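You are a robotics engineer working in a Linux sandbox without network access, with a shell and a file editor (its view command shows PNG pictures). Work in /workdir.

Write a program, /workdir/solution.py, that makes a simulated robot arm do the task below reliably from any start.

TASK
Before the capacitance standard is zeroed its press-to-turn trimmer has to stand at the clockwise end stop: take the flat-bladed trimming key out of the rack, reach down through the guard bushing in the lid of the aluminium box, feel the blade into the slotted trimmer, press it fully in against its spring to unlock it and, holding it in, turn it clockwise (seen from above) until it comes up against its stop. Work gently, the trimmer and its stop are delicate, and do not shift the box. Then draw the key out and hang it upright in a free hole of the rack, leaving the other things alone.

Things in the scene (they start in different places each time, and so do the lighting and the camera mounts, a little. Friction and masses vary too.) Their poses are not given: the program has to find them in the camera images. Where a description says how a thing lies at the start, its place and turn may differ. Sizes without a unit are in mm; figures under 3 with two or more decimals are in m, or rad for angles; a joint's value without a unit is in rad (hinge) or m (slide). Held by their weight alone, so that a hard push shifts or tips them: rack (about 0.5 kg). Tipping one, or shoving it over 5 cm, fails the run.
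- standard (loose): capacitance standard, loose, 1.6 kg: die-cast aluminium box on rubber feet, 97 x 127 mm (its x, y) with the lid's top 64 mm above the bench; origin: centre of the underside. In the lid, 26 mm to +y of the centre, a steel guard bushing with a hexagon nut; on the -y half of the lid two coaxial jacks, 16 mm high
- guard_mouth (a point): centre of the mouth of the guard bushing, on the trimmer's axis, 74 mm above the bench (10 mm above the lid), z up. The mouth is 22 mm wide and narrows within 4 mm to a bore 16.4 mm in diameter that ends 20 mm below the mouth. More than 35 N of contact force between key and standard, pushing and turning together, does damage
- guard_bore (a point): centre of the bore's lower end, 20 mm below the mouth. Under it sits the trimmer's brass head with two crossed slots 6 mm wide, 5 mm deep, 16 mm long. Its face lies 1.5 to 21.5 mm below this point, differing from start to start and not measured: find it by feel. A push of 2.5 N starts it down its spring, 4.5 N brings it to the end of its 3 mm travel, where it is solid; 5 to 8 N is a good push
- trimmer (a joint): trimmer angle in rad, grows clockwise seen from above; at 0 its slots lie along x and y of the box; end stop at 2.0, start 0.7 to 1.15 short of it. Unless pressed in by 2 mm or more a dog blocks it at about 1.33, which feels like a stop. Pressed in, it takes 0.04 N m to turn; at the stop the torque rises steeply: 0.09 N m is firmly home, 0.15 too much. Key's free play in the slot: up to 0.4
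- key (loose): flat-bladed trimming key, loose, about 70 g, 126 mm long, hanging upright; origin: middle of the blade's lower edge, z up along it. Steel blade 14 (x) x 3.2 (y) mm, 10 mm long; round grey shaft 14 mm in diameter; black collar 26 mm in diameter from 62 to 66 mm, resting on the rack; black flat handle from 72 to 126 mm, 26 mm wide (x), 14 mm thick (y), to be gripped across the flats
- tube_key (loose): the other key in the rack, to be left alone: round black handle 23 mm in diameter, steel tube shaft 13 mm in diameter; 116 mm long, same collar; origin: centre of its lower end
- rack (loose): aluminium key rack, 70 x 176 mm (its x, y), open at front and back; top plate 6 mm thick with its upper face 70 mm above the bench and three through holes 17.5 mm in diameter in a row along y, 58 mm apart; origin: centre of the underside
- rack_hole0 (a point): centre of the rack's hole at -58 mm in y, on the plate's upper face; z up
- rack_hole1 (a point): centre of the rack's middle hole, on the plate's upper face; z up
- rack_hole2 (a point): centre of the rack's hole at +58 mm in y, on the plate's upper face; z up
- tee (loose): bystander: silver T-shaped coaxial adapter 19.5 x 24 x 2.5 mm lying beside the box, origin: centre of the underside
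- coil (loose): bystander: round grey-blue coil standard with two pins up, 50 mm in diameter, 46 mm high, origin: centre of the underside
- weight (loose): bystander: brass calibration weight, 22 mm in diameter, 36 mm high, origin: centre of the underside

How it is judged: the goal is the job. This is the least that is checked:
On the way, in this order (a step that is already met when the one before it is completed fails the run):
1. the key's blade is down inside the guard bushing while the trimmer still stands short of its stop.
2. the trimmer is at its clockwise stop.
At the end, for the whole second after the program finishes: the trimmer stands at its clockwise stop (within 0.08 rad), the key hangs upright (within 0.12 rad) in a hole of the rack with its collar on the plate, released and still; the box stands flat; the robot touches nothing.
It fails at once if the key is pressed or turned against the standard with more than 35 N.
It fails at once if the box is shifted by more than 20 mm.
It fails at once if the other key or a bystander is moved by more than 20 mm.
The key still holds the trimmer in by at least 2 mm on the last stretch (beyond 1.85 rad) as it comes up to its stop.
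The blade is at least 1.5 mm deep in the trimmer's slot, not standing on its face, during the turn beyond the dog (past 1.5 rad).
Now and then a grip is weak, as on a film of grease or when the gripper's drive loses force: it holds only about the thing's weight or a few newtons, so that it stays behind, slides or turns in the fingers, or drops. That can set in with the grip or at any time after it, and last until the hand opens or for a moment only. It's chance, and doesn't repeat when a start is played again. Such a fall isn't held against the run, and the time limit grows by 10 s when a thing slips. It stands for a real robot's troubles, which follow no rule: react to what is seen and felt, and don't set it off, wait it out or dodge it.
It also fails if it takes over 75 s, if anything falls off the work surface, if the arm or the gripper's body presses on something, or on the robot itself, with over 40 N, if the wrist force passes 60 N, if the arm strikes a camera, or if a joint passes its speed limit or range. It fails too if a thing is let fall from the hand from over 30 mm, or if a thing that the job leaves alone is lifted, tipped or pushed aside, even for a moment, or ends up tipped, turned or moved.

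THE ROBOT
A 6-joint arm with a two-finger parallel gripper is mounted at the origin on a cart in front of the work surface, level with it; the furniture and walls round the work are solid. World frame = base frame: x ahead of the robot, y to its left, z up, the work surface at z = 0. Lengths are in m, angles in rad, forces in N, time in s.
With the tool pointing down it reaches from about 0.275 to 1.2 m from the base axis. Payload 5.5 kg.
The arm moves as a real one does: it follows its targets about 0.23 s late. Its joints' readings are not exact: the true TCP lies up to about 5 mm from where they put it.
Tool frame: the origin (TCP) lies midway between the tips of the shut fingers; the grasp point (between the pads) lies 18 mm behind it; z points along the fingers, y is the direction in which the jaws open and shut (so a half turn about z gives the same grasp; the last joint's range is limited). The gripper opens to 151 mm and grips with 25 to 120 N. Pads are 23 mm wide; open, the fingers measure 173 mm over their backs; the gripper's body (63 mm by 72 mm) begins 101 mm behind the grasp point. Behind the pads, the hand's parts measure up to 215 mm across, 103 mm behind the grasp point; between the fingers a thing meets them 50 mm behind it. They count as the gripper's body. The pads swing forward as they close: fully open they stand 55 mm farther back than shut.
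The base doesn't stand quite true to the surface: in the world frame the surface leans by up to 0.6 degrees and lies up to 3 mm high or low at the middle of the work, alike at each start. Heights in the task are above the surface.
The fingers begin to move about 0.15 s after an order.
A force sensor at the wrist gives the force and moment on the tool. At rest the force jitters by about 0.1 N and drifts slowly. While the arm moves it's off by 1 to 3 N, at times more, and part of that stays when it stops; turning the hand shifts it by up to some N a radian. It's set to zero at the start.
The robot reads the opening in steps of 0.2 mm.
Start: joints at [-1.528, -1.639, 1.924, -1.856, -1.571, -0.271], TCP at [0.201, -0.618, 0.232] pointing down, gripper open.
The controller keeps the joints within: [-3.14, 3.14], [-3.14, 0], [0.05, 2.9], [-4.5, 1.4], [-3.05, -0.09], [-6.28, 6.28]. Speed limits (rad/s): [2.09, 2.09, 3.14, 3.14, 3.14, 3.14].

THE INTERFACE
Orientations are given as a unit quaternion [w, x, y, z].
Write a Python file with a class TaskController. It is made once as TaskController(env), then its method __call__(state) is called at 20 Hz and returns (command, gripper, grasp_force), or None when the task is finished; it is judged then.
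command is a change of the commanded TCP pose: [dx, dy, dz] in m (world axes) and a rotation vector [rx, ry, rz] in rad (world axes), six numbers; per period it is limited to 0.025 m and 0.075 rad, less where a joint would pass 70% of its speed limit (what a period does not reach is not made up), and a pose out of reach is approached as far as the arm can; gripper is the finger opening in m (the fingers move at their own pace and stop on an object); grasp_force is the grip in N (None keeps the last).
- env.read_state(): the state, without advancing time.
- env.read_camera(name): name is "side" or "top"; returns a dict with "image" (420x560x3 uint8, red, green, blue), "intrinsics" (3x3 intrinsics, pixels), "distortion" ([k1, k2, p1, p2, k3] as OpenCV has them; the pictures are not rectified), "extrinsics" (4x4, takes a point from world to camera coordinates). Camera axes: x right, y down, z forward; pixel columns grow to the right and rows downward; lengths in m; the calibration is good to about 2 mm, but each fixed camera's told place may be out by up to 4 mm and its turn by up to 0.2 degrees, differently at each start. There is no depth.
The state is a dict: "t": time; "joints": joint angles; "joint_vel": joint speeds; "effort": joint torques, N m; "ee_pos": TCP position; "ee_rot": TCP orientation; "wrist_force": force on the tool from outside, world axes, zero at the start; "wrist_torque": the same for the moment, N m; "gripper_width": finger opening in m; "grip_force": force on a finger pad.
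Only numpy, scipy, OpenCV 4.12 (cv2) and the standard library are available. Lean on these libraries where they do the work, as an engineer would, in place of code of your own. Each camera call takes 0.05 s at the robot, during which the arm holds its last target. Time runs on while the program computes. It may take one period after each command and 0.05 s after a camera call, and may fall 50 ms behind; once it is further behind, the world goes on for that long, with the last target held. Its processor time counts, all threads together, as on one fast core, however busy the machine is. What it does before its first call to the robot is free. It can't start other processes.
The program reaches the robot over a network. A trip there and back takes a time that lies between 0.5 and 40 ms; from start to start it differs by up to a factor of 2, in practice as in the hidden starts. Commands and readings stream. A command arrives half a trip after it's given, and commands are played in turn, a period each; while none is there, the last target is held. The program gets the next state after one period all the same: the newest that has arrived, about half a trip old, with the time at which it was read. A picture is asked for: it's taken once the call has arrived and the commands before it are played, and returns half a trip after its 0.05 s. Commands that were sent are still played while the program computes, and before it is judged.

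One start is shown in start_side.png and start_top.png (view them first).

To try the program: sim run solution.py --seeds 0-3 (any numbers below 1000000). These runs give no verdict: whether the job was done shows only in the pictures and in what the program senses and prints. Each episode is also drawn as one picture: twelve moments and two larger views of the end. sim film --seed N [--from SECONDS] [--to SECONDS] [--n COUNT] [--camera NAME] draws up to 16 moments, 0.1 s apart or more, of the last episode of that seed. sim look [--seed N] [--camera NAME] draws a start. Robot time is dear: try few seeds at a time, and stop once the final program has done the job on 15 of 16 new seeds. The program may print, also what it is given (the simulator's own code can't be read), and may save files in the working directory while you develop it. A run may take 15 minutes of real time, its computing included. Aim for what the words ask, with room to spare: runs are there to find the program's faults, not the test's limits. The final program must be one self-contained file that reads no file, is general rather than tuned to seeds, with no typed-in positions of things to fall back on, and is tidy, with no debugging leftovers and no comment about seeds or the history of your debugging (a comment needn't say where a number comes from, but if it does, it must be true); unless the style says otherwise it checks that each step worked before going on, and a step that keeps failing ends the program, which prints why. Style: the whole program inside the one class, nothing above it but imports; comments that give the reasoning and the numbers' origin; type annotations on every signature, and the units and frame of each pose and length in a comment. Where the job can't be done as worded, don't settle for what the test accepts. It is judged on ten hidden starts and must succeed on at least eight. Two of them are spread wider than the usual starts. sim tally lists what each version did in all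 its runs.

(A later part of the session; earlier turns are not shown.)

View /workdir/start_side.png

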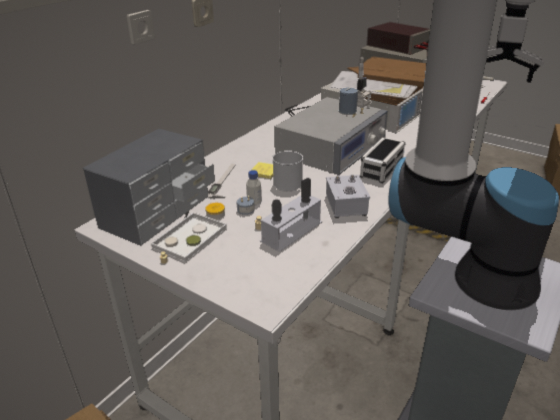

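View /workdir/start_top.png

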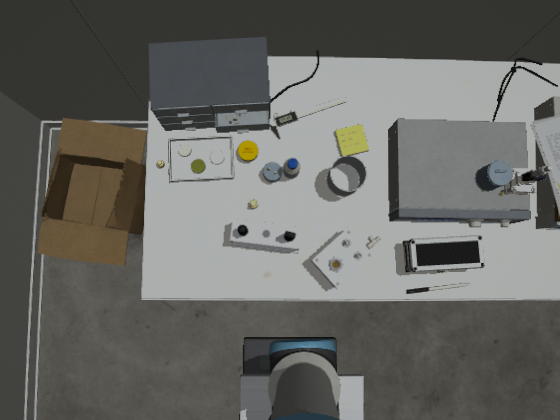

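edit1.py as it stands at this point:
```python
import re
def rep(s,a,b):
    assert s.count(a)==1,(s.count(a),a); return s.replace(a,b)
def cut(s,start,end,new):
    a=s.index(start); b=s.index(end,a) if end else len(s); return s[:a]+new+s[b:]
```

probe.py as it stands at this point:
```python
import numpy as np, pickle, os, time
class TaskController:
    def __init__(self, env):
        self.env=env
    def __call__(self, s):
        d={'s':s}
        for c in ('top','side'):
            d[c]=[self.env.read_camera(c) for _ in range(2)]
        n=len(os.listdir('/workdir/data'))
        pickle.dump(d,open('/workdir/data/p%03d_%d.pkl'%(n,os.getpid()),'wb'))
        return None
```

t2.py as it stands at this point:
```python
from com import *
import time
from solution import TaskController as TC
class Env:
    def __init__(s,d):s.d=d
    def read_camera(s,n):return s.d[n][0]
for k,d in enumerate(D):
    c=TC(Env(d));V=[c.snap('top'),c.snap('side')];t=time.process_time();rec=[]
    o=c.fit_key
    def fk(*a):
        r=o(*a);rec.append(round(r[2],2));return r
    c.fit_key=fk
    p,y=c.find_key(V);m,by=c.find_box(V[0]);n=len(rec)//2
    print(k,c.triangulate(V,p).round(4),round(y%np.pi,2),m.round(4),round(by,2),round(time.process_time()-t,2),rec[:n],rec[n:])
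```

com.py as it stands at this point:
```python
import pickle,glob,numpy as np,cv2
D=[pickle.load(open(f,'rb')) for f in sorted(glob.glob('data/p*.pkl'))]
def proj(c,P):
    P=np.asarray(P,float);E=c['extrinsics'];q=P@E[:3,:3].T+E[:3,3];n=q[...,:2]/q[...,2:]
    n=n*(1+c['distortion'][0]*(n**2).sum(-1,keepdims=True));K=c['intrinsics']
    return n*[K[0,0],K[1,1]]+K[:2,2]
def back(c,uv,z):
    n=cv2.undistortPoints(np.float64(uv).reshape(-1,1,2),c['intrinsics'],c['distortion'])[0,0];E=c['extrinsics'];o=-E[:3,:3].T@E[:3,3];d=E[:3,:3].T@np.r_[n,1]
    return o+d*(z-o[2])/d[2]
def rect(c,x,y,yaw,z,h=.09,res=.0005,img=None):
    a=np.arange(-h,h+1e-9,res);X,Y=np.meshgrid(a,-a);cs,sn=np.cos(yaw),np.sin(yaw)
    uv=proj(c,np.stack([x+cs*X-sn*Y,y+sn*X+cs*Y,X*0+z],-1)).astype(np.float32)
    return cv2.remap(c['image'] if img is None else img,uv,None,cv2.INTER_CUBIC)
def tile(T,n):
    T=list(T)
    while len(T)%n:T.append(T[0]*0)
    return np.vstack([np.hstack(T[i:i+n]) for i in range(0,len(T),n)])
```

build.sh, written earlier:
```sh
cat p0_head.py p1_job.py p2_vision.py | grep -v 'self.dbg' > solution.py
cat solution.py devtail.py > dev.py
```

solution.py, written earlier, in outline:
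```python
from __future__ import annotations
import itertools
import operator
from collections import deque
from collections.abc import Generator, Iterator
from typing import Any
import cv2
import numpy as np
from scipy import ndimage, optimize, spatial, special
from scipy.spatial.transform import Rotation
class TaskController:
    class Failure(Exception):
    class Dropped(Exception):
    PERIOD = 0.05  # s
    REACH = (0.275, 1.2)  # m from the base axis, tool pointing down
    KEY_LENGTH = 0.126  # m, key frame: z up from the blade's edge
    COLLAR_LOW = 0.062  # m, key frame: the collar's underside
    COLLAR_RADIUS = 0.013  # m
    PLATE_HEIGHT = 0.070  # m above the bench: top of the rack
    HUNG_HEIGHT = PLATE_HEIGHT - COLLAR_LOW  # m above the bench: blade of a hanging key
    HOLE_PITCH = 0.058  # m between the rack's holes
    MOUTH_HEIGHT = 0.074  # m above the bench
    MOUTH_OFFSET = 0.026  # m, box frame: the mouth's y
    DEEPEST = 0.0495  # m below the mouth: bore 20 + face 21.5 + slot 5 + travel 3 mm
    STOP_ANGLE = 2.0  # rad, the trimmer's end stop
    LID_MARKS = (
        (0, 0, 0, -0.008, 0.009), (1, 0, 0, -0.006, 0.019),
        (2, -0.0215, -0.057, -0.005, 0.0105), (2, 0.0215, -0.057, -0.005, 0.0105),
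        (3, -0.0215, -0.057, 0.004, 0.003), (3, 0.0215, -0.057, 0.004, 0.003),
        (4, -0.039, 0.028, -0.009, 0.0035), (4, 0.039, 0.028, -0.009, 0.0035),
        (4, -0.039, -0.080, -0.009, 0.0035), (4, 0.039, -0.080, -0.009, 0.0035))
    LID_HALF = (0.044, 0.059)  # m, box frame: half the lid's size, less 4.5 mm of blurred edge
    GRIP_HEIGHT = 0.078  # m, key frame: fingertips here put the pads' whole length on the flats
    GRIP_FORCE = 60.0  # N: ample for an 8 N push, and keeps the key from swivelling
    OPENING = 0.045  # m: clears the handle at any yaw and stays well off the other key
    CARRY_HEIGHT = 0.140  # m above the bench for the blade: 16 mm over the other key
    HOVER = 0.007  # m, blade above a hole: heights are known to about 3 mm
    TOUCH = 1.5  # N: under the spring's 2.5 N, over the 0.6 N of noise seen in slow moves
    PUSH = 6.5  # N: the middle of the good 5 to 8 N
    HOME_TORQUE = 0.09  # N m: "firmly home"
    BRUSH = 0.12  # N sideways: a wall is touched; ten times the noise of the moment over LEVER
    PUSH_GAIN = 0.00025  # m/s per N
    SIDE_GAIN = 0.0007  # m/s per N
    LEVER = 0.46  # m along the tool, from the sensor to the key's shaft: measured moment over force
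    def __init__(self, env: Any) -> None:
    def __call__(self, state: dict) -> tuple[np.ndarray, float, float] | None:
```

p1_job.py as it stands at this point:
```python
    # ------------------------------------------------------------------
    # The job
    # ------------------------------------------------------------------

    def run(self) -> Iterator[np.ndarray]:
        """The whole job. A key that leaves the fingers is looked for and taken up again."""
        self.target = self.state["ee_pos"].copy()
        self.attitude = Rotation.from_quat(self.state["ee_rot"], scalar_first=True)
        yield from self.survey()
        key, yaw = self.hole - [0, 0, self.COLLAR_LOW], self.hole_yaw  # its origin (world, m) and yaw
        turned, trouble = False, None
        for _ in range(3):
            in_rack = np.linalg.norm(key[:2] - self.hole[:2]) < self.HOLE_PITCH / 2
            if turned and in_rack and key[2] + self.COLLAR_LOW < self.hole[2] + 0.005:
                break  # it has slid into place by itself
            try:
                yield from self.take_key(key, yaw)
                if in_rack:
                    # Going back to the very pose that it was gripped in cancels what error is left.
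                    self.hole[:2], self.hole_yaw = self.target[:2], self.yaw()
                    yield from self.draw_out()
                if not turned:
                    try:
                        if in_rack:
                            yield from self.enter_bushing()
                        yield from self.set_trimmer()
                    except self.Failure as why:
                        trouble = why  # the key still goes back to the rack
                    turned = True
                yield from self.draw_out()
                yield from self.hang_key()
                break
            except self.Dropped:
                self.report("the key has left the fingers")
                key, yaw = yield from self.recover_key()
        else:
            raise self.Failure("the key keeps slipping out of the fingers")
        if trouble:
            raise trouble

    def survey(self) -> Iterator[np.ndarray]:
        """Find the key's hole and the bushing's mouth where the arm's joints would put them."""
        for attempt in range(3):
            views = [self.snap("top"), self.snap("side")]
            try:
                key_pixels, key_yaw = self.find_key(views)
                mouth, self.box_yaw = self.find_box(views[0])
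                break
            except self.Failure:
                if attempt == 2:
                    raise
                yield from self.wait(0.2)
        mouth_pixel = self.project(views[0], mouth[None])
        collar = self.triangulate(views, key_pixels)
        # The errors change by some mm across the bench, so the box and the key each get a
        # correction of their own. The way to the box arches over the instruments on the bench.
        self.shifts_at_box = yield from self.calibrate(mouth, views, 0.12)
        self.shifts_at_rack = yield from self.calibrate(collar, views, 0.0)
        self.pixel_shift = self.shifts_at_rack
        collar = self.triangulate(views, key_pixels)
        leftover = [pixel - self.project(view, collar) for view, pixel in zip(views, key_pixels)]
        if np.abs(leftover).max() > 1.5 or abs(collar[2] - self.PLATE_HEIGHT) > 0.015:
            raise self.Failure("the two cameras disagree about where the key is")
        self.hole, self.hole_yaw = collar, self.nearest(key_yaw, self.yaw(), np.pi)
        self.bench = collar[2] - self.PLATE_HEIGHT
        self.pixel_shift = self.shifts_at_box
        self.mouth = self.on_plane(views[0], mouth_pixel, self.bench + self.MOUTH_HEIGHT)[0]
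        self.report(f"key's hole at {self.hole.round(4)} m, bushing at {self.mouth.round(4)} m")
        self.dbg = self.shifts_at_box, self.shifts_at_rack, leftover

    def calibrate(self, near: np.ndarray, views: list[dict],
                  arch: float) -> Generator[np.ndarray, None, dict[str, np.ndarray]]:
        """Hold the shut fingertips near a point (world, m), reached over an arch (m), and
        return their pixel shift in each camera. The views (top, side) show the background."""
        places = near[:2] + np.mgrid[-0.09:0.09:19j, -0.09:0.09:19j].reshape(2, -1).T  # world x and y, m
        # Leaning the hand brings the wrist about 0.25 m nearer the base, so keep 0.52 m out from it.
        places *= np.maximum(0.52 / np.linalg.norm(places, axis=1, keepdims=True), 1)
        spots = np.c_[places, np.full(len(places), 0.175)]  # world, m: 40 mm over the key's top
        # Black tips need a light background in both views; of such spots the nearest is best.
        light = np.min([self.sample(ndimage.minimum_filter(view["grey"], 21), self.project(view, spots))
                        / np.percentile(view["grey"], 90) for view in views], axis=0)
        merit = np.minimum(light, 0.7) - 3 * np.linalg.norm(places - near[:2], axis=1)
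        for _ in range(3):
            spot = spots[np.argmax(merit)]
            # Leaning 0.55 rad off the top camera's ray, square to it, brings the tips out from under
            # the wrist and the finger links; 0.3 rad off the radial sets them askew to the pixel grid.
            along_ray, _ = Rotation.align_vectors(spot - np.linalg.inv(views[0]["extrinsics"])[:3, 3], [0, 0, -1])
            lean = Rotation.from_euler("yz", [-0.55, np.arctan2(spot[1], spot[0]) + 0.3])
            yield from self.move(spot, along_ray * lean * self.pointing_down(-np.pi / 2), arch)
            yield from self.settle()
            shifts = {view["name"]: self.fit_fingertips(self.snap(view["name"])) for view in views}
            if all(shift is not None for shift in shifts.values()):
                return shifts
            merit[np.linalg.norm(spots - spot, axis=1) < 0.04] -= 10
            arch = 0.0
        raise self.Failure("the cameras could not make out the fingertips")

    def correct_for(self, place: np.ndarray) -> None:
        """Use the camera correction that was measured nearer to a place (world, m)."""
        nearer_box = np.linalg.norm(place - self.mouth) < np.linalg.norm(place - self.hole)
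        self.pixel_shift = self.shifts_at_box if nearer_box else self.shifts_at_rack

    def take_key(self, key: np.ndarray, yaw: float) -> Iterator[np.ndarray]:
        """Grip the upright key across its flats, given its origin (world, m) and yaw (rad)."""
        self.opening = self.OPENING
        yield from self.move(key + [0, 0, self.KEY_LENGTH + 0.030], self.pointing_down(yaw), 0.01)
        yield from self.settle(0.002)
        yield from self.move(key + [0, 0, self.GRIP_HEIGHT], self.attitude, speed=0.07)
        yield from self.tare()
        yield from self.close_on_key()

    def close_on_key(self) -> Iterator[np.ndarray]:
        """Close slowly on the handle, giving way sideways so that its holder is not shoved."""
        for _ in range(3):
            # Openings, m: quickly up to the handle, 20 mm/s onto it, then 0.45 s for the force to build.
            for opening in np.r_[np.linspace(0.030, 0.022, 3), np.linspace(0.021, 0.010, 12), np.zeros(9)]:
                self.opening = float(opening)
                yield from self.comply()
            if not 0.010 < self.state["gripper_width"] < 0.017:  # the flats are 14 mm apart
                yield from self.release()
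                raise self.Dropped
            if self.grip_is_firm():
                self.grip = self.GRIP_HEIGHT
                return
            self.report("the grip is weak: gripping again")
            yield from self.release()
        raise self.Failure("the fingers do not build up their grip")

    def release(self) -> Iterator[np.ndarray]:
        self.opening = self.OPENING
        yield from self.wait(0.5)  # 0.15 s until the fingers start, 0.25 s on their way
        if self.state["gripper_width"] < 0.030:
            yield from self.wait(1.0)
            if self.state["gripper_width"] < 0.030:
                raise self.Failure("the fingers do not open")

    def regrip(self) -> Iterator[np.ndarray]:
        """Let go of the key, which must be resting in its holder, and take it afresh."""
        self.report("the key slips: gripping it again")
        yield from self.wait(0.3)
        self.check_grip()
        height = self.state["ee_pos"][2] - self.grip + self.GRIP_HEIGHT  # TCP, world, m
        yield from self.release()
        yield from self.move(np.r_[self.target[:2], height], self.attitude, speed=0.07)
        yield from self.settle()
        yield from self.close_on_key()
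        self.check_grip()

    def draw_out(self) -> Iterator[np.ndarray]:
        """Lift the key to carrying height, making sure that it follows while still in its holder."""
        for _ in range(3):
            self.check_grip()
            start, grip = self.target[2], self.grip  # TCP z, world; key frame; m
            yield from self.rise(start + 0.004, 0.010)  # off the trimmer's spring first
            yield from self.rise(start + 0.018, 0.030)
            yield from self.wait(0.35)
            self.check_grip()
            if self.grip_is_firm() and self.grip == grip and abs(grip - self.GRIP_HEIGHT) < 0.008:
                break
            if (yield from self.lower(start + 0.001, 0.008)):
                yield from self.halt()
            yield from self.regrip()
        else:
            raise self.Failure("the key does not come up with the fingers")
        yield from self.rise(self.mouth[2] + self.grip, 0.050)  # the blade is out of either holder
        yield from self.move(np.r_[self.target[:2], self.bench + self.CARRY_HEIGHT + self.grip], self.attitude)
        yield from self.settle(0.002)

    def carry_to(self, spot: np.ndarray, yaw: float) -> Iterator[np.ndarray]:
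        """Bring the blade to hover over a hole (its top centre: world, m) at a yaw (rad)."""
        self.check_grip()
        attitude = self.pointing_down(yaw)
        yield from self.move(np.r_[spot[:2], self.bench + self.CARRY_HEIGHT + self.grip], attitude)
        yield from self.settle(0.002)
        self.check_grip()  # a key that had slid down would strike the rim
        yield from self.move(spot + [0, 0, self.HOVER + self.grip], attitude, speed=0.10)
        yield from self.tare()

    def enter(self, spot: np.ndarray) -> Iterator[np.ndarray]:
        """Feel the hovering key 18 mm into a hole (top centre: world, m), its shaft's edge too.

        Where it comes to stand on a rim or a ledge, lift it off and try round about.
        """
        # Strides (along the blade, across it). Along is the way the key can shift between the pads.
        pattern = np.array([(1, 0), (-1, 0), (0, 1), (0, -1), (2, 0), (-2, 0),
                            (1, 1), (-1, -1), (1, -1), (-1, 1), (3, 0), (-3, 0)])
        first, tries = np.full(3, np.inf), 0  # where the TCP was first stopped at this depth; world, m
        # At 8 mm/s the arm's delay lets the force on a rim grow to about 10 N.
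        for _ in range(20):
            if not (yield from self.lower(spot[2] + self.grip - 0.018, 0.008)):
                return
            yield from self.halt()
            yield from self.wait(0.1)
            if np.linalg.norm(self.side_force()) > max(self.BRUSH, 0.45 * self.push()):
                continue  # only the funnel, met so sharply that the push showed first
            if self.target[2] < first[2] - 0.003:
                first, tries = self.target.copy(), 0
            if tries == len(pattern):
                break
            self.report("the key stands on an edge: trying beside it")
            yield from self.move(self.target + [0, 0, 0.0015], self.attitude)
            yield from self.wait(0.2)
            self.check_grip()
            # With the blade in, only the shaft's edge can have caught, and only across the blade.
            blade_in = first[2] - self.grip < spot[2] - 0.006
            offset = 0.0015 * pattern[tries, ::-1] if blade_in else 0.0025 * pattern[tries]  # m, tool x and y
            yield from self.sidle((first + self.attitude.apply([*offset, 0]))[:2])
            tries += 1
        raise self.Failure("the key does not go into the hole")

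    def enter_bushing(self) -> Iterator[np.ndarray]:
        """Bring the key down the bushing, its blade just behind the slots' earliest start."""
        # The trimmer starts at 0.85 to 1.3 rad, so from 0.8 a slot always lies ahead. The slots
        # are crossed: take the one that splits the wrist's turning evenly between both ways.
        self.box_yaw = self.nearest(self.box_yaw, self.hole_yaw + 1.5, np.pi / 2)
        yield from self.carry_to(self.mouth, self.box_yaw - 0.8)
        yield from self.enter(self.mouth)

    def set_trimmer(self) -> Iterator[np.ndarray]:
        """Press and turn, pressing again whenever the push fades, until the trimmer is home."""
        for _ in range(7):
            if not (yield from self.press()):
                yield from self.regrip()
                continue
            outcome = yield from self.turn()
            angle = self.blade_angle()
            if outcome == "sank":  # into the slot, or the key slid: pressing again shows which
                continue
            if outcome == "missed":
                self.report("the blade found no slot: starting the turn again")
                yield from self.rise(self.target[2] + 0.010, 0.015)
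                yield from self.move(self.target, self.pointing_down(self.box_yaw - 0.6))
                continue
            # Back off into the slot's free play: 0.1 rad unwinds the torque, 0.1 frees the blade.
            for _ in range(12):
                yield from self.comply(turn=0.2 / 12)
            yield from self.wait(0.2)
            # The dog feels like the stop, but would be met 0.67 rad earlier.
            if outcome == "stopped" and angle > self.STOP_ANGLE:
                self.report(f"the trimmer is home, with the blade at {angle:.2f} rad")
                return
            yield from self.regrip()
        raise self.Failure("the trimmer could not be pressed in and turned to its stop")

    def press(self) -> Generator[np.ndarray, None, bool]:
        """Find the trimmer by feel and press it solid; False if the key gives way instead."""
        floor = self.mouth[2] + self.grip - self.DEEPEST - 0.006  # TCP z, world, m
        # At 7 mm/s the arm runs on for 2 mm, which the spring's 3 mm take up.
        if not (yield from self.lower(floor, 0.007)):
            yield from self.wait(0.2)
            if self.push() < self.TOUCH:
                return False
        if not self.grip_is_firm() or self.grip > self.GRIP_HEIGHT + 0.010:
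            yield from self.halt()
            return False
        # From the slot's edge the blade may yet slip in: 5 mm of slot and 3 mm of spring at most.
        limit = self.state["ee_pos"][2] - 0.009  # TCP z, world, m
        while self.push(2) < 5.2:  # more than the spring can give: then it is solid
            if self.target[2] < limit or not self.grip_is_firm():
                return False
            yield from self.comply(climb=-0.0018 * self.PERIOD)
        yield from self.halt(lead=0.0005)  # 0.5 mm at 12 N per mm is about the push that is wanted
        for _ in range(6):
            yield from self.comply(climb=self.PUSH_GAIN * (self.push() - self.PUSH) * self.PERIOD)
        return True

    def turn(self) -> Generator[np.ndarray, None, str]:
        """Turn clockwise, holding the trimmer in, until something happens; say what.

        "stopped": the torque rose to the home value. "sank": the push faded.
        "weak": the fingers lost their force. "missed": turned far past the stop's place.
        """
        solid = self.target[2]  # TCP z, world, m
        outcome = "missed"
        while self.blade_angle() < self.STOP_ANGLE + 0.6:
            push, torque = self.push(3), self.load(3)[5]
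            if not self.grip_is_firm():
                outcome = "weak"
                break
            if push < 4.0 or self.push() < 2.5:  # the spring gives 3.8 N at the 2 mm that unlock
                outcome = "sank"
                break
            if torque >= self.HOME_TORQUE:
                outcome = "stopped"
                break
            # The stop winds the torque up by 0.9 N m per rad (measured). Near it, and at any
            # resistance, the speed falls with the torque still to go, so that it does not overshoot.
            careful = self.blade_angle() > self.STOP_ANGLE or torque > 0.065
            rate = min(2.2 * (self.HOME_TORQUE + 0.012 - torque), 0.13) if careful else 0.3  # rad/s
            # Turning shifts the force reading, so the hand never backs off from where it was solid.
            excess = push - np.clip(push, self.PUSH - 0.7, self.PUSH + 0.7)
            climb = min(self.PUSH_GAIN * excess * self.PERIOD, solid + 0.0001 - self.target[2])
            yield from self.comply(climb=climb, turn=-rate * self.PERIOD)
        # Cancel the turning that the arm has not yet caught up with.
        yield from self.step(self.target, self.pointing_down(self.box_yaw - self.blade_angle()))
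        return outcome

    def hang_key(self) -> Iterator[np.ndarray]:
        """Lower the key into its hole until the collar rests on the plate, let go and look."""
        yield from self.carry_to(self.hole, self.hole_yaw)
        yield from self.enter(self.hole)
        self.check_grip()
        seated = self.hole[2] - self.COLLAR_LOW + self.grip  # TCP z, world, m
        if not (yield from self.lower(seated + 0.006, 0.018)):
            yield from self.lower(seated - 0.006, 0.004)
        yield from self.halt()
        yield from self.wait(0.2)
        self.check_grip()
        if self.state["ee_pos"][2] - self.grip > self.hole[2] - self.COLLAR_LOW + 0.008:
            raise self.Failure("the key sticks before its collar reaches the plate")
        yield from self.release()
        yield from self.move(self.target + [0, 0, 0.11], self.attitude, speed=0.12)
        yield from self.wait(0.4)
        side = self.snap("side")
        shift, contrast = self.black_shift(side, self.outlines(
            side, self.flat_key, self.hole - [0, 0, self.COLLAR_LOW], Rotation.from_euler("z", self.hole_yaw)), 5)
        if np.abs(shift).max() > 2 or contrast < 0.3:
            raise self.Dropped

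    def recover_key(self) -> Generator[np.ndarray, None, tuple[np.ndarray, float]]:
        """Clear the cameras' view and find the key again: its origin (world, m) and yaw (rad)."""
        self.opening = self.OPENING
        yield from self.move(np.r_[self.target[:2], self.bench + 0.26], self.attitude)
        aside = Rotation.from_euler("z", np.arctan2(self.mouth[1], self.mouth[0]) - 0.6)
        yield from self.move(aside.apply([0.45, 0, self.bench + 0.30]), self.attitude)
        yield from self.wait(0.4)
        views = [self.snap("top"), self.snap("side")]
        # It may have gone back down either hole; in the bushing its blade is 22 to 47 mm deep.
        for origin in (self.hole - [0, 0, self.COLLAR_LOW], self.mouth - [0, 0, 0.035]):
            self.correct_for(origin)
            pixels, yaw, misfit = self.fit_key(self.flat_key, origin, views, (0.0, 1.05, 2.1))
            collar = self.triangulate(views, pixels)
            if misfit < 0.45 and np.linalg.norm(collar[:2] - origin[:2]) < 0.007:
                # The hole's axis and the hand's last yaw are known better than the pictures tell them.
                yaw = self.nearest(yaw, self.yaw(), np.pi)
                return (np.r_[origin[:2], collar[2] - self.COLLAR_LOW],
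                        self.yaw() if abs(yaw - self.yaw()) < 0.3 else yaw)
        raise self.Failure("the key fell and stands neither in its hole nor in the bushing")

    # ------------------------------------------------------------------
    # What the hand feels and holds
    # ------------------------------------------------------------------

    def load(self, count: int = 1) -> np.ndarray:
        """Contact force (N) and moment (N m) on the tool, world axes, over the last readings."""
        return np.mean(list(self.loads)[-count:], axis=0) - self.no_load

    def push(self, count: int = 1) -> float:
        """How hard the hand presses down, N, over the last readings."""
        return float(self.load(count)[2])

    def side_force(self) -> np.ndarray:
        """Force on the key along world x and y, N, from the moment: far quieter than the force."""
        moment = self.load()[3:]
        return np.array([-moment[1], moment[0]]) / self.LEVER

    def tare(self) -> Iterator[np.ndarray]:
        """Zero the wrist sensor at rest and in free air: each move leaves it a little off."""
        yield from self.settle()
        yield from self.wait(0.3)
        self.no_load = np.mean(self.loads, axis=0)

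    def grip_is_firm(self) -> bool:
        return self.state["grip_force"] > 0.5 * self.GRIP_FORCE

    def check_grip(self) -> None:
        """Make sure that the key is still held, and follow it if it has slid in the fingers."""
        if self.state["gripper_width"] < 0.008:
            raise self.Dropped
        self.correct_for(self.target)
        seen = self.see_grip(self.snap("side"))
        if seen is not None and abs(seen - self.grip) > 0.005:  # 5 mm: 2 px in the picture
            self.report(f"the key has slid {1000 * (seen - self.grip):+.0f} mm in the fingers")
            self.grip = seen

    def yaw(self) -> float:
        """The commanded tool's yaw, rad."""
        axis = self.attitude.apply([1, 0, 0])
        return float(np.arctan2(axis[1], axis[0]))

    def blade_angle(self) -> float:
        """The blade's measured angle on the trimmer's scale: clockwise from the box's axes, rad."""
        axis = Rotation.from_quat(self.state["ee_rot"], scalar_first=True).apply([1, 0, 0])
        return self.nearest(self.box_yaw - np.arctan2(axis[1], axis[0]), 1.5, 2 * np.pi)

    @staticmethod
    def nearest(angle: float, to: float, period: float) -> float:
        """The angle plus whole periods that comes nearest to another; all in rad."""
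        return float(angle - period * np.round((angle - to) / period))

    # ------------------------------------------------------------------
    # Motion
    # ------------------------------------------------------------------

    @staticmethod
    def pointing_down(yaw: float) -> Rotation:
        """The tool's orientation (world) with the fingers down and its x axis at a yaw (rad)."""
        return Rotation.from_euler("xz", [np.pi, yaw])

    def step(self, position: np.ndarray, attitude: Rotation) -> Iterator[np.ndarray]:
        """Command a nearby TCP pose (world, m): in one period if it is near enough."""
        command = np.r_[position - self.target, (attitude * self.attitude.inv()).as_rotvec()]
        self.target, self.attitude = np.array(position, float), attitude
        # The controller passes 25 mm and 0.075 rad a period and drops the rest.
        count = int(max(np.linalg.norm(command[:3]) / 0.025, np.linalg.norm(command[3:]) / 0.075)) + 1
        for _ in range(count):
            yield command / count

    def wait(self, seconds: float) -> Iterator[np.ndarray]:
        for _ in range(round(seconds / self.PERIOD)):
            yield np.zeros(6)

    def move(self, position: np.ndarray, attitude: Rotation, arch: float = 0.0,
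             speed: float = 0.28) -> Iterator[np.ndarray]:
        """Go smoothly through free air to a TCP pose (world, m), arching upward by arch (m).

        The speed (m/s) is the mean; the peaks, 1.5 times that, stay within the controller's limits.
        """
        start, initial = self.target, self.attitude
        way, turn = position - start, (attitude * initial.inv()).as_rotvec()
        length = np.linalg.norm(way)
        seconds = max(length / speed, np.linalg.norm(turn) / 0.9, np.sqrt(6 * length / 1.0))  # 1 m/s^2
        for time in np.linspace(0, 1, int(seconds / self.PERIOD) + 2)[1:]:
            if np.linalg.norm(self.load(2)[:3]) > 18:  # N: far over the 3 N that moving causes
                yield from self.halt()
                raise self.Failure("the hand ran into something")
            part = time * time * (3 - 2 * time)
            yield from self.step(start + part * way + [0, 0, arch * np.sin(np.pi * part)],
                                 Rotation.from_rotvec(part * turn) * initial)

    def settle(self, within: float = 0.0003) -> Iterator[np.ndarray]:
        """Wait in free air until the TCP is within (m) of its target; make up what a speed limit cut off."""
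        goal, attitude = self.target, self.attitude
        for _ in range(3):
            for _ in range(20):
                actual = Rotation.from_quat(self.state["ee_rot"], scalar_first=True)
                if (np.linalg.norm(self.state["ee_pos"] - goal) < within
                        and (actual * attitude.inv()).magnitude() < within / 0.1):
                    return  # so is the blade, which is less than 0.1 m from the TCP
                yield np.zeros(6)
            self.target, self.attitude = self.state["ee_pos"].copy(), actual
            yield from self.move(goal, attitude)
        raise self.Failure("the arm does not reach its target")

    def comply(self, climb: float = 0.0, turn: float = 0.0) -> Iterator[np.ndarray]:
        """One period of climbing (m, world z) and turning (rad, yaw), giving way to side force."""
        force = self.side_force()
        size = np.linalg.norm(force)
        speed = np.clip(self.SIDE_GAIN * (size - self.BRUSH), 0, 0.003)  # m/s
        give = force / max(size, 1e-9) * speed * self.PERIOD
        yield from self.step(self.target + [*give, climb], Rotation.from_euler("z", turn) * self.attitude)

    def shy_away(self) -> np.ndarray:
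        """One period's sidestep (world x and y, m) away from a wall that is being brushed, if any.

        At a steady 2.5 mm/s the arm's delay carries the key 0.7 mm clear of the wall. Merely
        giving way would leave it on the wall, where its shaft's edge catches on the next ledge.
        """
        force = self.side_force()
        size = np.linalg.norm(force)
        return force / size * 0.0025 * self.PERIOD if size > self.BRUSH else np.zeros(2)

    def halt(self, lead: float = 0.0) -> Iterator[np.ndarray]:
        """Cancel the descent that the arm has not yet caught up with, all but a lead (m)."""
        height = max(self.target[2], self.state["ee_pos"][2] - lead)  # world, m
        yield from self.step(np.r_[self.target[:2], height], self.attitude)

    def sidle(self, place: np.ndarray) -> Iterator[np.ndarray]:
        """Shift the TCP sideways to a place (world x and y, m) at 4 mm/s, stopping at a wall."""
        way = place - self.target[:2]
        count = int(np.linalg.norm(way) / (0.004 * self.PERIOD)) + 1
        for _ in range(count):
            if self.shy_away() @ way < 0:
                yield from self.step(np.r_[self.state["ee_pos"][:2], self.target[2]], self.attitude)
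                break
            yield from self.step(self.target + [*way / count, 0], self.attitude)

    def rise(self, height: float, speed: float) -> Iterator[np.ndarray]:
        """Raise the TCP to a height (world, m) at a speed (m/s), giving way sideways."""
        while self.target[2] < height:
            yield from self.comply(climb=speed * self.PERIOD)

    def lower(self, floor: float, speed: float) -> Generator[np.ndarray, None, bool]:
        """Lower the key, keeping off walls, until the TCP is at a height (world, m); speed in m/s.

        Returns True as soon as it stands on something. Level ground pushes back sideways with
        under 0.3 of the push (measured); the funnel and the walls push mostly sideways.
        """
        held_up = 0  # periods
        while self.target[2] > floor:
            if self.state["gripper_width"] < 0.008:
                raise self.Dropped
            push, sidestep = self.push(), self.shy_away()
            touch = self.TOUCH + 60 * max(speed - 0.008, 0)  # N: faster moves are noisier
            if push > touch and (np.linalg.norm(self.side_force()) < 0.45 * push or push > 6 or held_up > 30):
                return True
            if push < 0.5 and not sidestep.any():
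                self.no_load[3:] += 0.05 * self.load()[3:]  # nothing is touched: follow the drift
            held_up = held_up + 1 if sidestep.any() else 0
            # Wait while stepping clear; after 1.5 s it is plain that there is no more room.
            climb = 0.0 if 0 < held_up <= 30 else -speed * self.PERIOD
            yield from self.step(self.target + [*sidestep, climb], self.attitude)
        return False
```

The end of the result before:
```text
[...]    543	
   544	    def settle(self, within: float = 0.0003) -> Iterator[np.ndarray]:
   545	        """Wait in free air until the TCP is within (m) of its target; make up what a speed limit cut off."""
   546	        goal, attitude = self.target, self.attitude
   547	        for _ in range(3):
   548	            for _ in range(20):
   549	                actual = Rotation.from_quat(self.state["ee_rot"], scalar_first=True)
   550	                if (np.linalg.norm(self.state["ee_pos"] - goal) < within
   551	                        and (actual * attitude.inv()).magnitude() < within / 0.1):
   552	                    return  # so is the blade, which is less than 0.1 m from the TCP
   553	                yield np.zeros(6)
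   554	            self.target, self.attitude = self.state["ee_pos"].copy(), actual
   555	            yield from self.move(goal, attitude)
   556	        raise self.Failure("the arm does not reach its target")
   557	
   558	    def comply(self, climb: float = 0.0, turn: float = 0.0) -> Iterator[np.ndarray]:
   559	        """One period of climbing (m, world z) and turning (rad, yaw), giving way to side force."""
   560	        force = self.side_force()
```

```bash
cd /workdir; python3 - <<'E'
from edit1 import *
s=open('p1_job.py').read()
s=rep(s,'''        attitude = self.pointing_down(yaw)
        yield from self.move(np.r_[spot[:2], self.bench + self.CARRY_HEIGHT + self.grip], attitude)
''','''        attitude, height = self.pointing_down(yaw), self.bench + self.CARRY_HEIGHT + self.grip  # TCP z, world, m
        yield from self.move(np.r_[self.target[:2], height], self.attitude)  # higher, if the key has slid down
        yield from self.move(np.r_[spot[:2], height], attitude)
''')
open('p1_job.py','w').write(s)
E
sh build.sh
cat > after.py <<'E'

_A=TaskController
class TaskController(_A):
    def measure(s,V):
        sh=s.pixel_shift; s.pixel_shift={'top':np.zeros(2),'side':np.zeros(2)}; rec=[]; o=s.fit_key
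        def fk(p,*a):
            r=o(p,*a)
            if p is s.tube_key: rec.append(r)
            return r
        s.fit_key=fk; kp,ky=s.find_key(V); del s.fit_key
        out=np.r_[s.triangulate(V,kp),s.triangulate(V,min(rec,key=lambda r:r[2])[0]),s.find_box(V[0])[0][:2],s.find_box(V[0])[1]]; s.pixel_shift=sh; return out
    def run(s):
        yield from super().run()
        p=s.log[0][1]; yield from s.move(np.array([.3,-.5,.36]),s.attitude,.1); yield from s.move(p['ee_pos'],Rotation.from_quat(p['ee_rot'],scalar_first=True)); yield from s.wait(.5)
        V0=[dict(x[2],grey=cv2.cvtColor(x[2]['image'],cv2.COLOR_RGB2GRAY).astype(np.float32)) for x in s.pics[:2]]
        print('MOVED key,tube,box mm / mrad',((s.measure([s.snap('top'),s.snap('side')])-s.measure(V0))*1e3).round(1))
E
cat dev.py faulttail.py after.py > f_F.py; echo "GREASE=1;W=.0145;DUR=.11;TRIG=lambda s,st:'carry_to' in st and 'move' in st and np.linalg.norm(s.target[:2]-s.hole[:2])>.02" >> f_F.py
cat dev.py after.py > f_G.py; cat >> f_G.py <<'E'
_D=TaskController
class TaskController(_D):
    def carry_to(s,spot,yaw):
        yield from super().carry_to(spot,yaw-(.95 if spot is s.mouth else 0))
E
sim run f_F.py --seeds 19; sim run f_G.py --seeds 20; sim run probe.py --seeds 100-123 | tail -1; python3 t2.py | tail -24
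```

```text
seed 19: ran (18.77 s, 0.96 s of it while the program computed)
  peaks (forces smoothed over 0.04 s; joint_speed as a share of its limit): {'wrist_N': 5.89, 'joint_speed': 0.38}
  printed:
    [  5.5 s] key's hole at [0.531  0.0685 0.0672] m, bushing at [ 0.4733 -0.1745  0.0712] m
    FAULT at 13.5333
    [ 14.9 s] the key has left the fingers
    [ 17.2 s] giving up: the key fell and stands neither in its hole nor in the bushing
    /workdir/exp/e2_1799220487_2232.pkl grips [75.5, 76.5, 77.0] lat {'close_on_key': 0.8, 'rise': 0.4} {'top': [-3.8, -0.8], 'side': [-2.2, -0.2]}
    cal [[[-3.8, -0.8], [-2.2, -0.2]], [[-3.6, -0.2], [-2.1, 0.2]]] [[0.0, 0.1], [-0.1, -0.0]]
seed 19 drawn, picture: /workdir/pics/film_40_19.png
1 run
seed 20: ran (76.09 s, 2.11 s of it while the program computed)
  peaks (forces smoothed over 0.04 s; joint_speed as a share of its limit): {'wrist_N': 7.45, 'joint_speed': 0.51}
  printed:
    [  5.5 s] key's hole at [0.5215 0.2982 0.0685] m, bushing at [ 0.4417 -0.1805  0.0725] m
    [ 10.1 s] the grip is weak: gripping again
    [ 35.6 s] the blade found no slot: starting the turn again
    [ 52.6 s] the trimmer is home, with the blade at 2.41 rad
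    MOVED key,tube,box mm / mrad [ 0.2  0.5  0.1  0.   0.  -0.  -0.1  0.2 -5. ]
    [ 73.1 s] done: the trimmer is at its stop and the key hangs in the rack
    /workdir/exp/e2_1799220602_2251.pkl grips [77.0, 78.0, 78.0, 78.0, 76.5, 77.5, 77.0, 78.0, 78.0, 77.0] lat {'close_on_key': 0.9, 'rise': 0.6, 'lower': 1.2, 'press': 1.2, 'turn': 1.0} {'top': [0.6, 1.3], 'side': [-1.0, -1.2]}
    cal [[[0.8, -0.3], [-1.5, -1.6]], [[0.6, 1.3], [-1.0, -1.2]]] [[-0.1, -0.1], [0.2, 0.0]]
    maxMz 0.101 F [4.2 5.9 6.7] xy-mouth [-1.4 -0.  34.9] [-2.5  0.3 30.2]
seed 20 drawn, picture: /workdir/pics/film_41_20.png
1 run
24 run
16 [0.4547 0.3142 0.073 ] 1.67 [ 0.5039 -0.0726  0.074 ] 4.39 0.67 [0.11, 0.32, 0.57, 1.0, 0.58] [0.41, 0.19, 0.57, 0.62, 0.46]
17 [0.4096 0.1196 0.0761] 1.45 [0.5229 0.0516 0.074 ] 5.38 0.88 [0.45, 0.3, 0.56, 0.49, 0.57, 0.63, 0.62, 0.59] [0.36, 0.5, 0.61, 0.64, 0.61, 0.66, 0.63, 0.61]
18 [0.5566 0.085  0.0709] 1.85 [ 0.4961 -0.0271  0.074 ] 3.77 0.58 [0.21, 0.33, 0.5, 0.65, 0.47, 0.45] [0.4, 0.19, 0.56, 1.0, 0.52, 0.61]
19 [0.5219 0.3014 0.0644] 1.72 [ 0.5205 -0.0268  0.074 ] 0.17 0.44 [0.29, 0.41, 1.0, 0.52, 1.0] [0.46, 0.36, 1.0, 0.55, 0.63]
20 [0.5332 0.2993 0.0698] 1.59 [ 0.4921 -0.0853  0.074 ] 4.63 0.77 [0.29, 0.24, 0.57, 0.65, 0.52, 0.7, 0.55] [0.15, 0.47, 0.57, 0.67, 0.57, 0.67, 0.59]
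21 [0.4426 0.2731 0.0663] 1.73 [ 0.4373 -0.0091  0.074 ] 0.26 0.7 [0.16, 0.35, 0.51, 0.5, 0.63] [0.44, 0.18, 0.53, 0.6, 0.64]
22 [0.5231 0.1836 0.0748] 1.86 [ 0.5002 -0.0726  0.074 ] 0.44 0.7 [0.21, 0.63, 0.34, 0.58, 1.0, 0.53, 0.71] [0.4, 0.66, 0.14, 0.61, 0.57, 0.61, 0.67]
23 [0.4791 0.3536 0.0691] 1.1 [ 0.4771 -0.0857  0.074 ] 3.91 0.85 [0.15, 0.29, 0.53, 0.6, 0.67, 0.4, 0.62] [0.54, 0.12, 0.55, 1.0, 0.68, 0.75, 0.72]
24 [0.4283 0.1022 0.0688] 1.83 [ 0.4792 -0.0875  0.074 ] 3.49 0.63 [0.22, 0.34, 0.55, 0.55] [0.44, 0.21, 0.67, 0.52]
25 [0.4466 0.2606 0.0629] 1.63 [ 0.5431 -0.0576  0.074 ] 5.68 0.62 [0.19, 0.34, 0.53, 0.55] [0.45, 0.24, 0.62, 0.54]
26 [0.4256 0.2974 0.0789] 1.53 [0.5761 0.0145 0.074 ] 5.12 0.45 [0.16, 0.35, 0.39] [0.47, 0.17, 1.0]
27 [0.3993 0.1742 0.0745] 2.01 [ 0.5547 -0.0047  0.074 ] 5.87 0.38 [0.18, 0.34, 1.0, 1.0] [0.56, 0.26, 1.0, 1.0]
28 [0.508  0.1158 0.0776] 1.74 [ 0.4868 -0.0185  0.074 ] 0.94 0.81 [0.37, 0.18, 0.54, 0.5, 0.42, 1.0, 1.0] [0.24, 0.4, 0.52, 0.54, 0.58, 0.56, 0.61]
29 [0.5073 0.143  0.0718] 1.52 [ 0.4437 -0.1564  0.074 ] 1.09 0.81 [0.13, 0.33, 0.58, 0.46, 0.58, 0.57, 0.53] [0.38, 0.18, 0.62, 0.53, 0.73, 0.6, 0.53]
30 [0.4056 0.1777 0.0698] 1.21 [ 0.4599 -0.0416  0.074 ] 2.05 0.49 [0.21, 0.33, 0.59, 0.69] [0.51, 0.14, 0.61, 0.73]
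31 [0.4376 0.3004 0.0705] 1.3 [ 0.5059 -0.0091  0.074 ] 2.01 0.85 [0.09, 0.46, 0.32, 0.52, 0.65, 0.53, 0.56, 0.56] [0.51, 0.63, 0.19, 0.59, 0.66, 0.53, 0.56, 0.58]
32 [0.4873 0.1258 0.0751] 1.39 [ 0.5461 -0.0426  0.074 ] 4.73 0.52 [0.27, 0.22, 0.55, 0.56] [0.15, 0.6, 0.54, 0.61]
33 [0.4476 0.3333 0.0684] 1.35 [ 0.5252 -0.0821  0.074 ] 4.72 0.84 [0.29, 0.15, 0.55, 0.59, 0.67, 1.0, 0.5] [0.12, 0.51, 0.53, 0.65, 0.68, 1.0, 0.61]
34 [0.4426 0.2016 0.0732] 2.06 [ 0.4787 -0.1673  0.074 ] 2.06 0.58 [0.15, 0.38, 1.0, 0.62, 0.57] [0.6, 0.17, 0.59, 1.0, 0.69]
35 [0.5563 0.2721 0.0669] 1.57 [ 0.4487 -0.0844  0.074 ] 3.62 0.6 [0.47, 0.18, 0.39, 1.0, 1.0, 0.62] [0.52, 0.44, 0.15, 0.53, 0.67, 0.64]
36 [0.4474 0.2386 0.0648] 1.47 [ 0.5133 -0.1143  0.074 ] 2.74 0.75 [0.13, 0.32, 0.52, 0.54, 0.5, 0.59] [0.46, 0.25, 0.55, 0.66, 0.52, 0.67]
37 [0.4662 0.2533 0.0658] 1.65 [ 0.4886 -0.0866  0.074 ] 3.9 0.84 [0.15, 0.31, 0.48, 0.61, 0.51, 0.49, 0.67] [0.38, 0.16, 0.6, 0.52, 0.54, 0.57, 0.65]
38 [0.473  0.1317 0.0768] 1.35 [0.6163 0.0182 0.074 ] 5.24 0.7 [0.31, 0.22, 1.0, 1.0, 0.41, 0.52] [0.21, 0.49, 0.63, 0.55, 0.54, 0.71]
39 [0.5199 0.1464 0.0733] 1.28 [ 0.4685 -0.0141  0.074 ] 0.61 0.52 [0.34, 0.13, 0.55, 0.44] [0.16, 0.5, 0.58, 0.63]
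```

View /workdir/pics/film_40_19.png

```bash
cd /workdir; cat > t4.py <<'E'
from com import *
from solution import TaskController as TC
from scipy.spatial.transform import Rotation as R
class Env:
    def __init__(s,d):s.d=d
    def read_camera(s,n):return s.d[n][0]
T=[]
for k,d in enumerate(D[16:]):
    c=TC(Env(d));V=[c.snap('top'),c.snap('side')];p,y=c.find_key(V);m,by=c.find_box(V[0])
    a=rect(V[0],m[0],m[1],by,.066,.1,.001)[...,::-1].copy()
    for g,x,yy,z,r in c.LID_MARKS:cv2.circle(a,(int(100.5+x/.001),int(100.5-yy/.001)),int(r/.001),(0,0,255))
    x,yy=np.int32(p[1])-[12,36];b=cv2.resize(V[1]['image'][yy:yy+50,x:x+25,::-1],(100,201))
    T.append(np.hstack([a,b]))
cv2.imwrite('pics/a.png',tile(T,6))
E
python3 t4.py
```

View /workdir/pics/a.png

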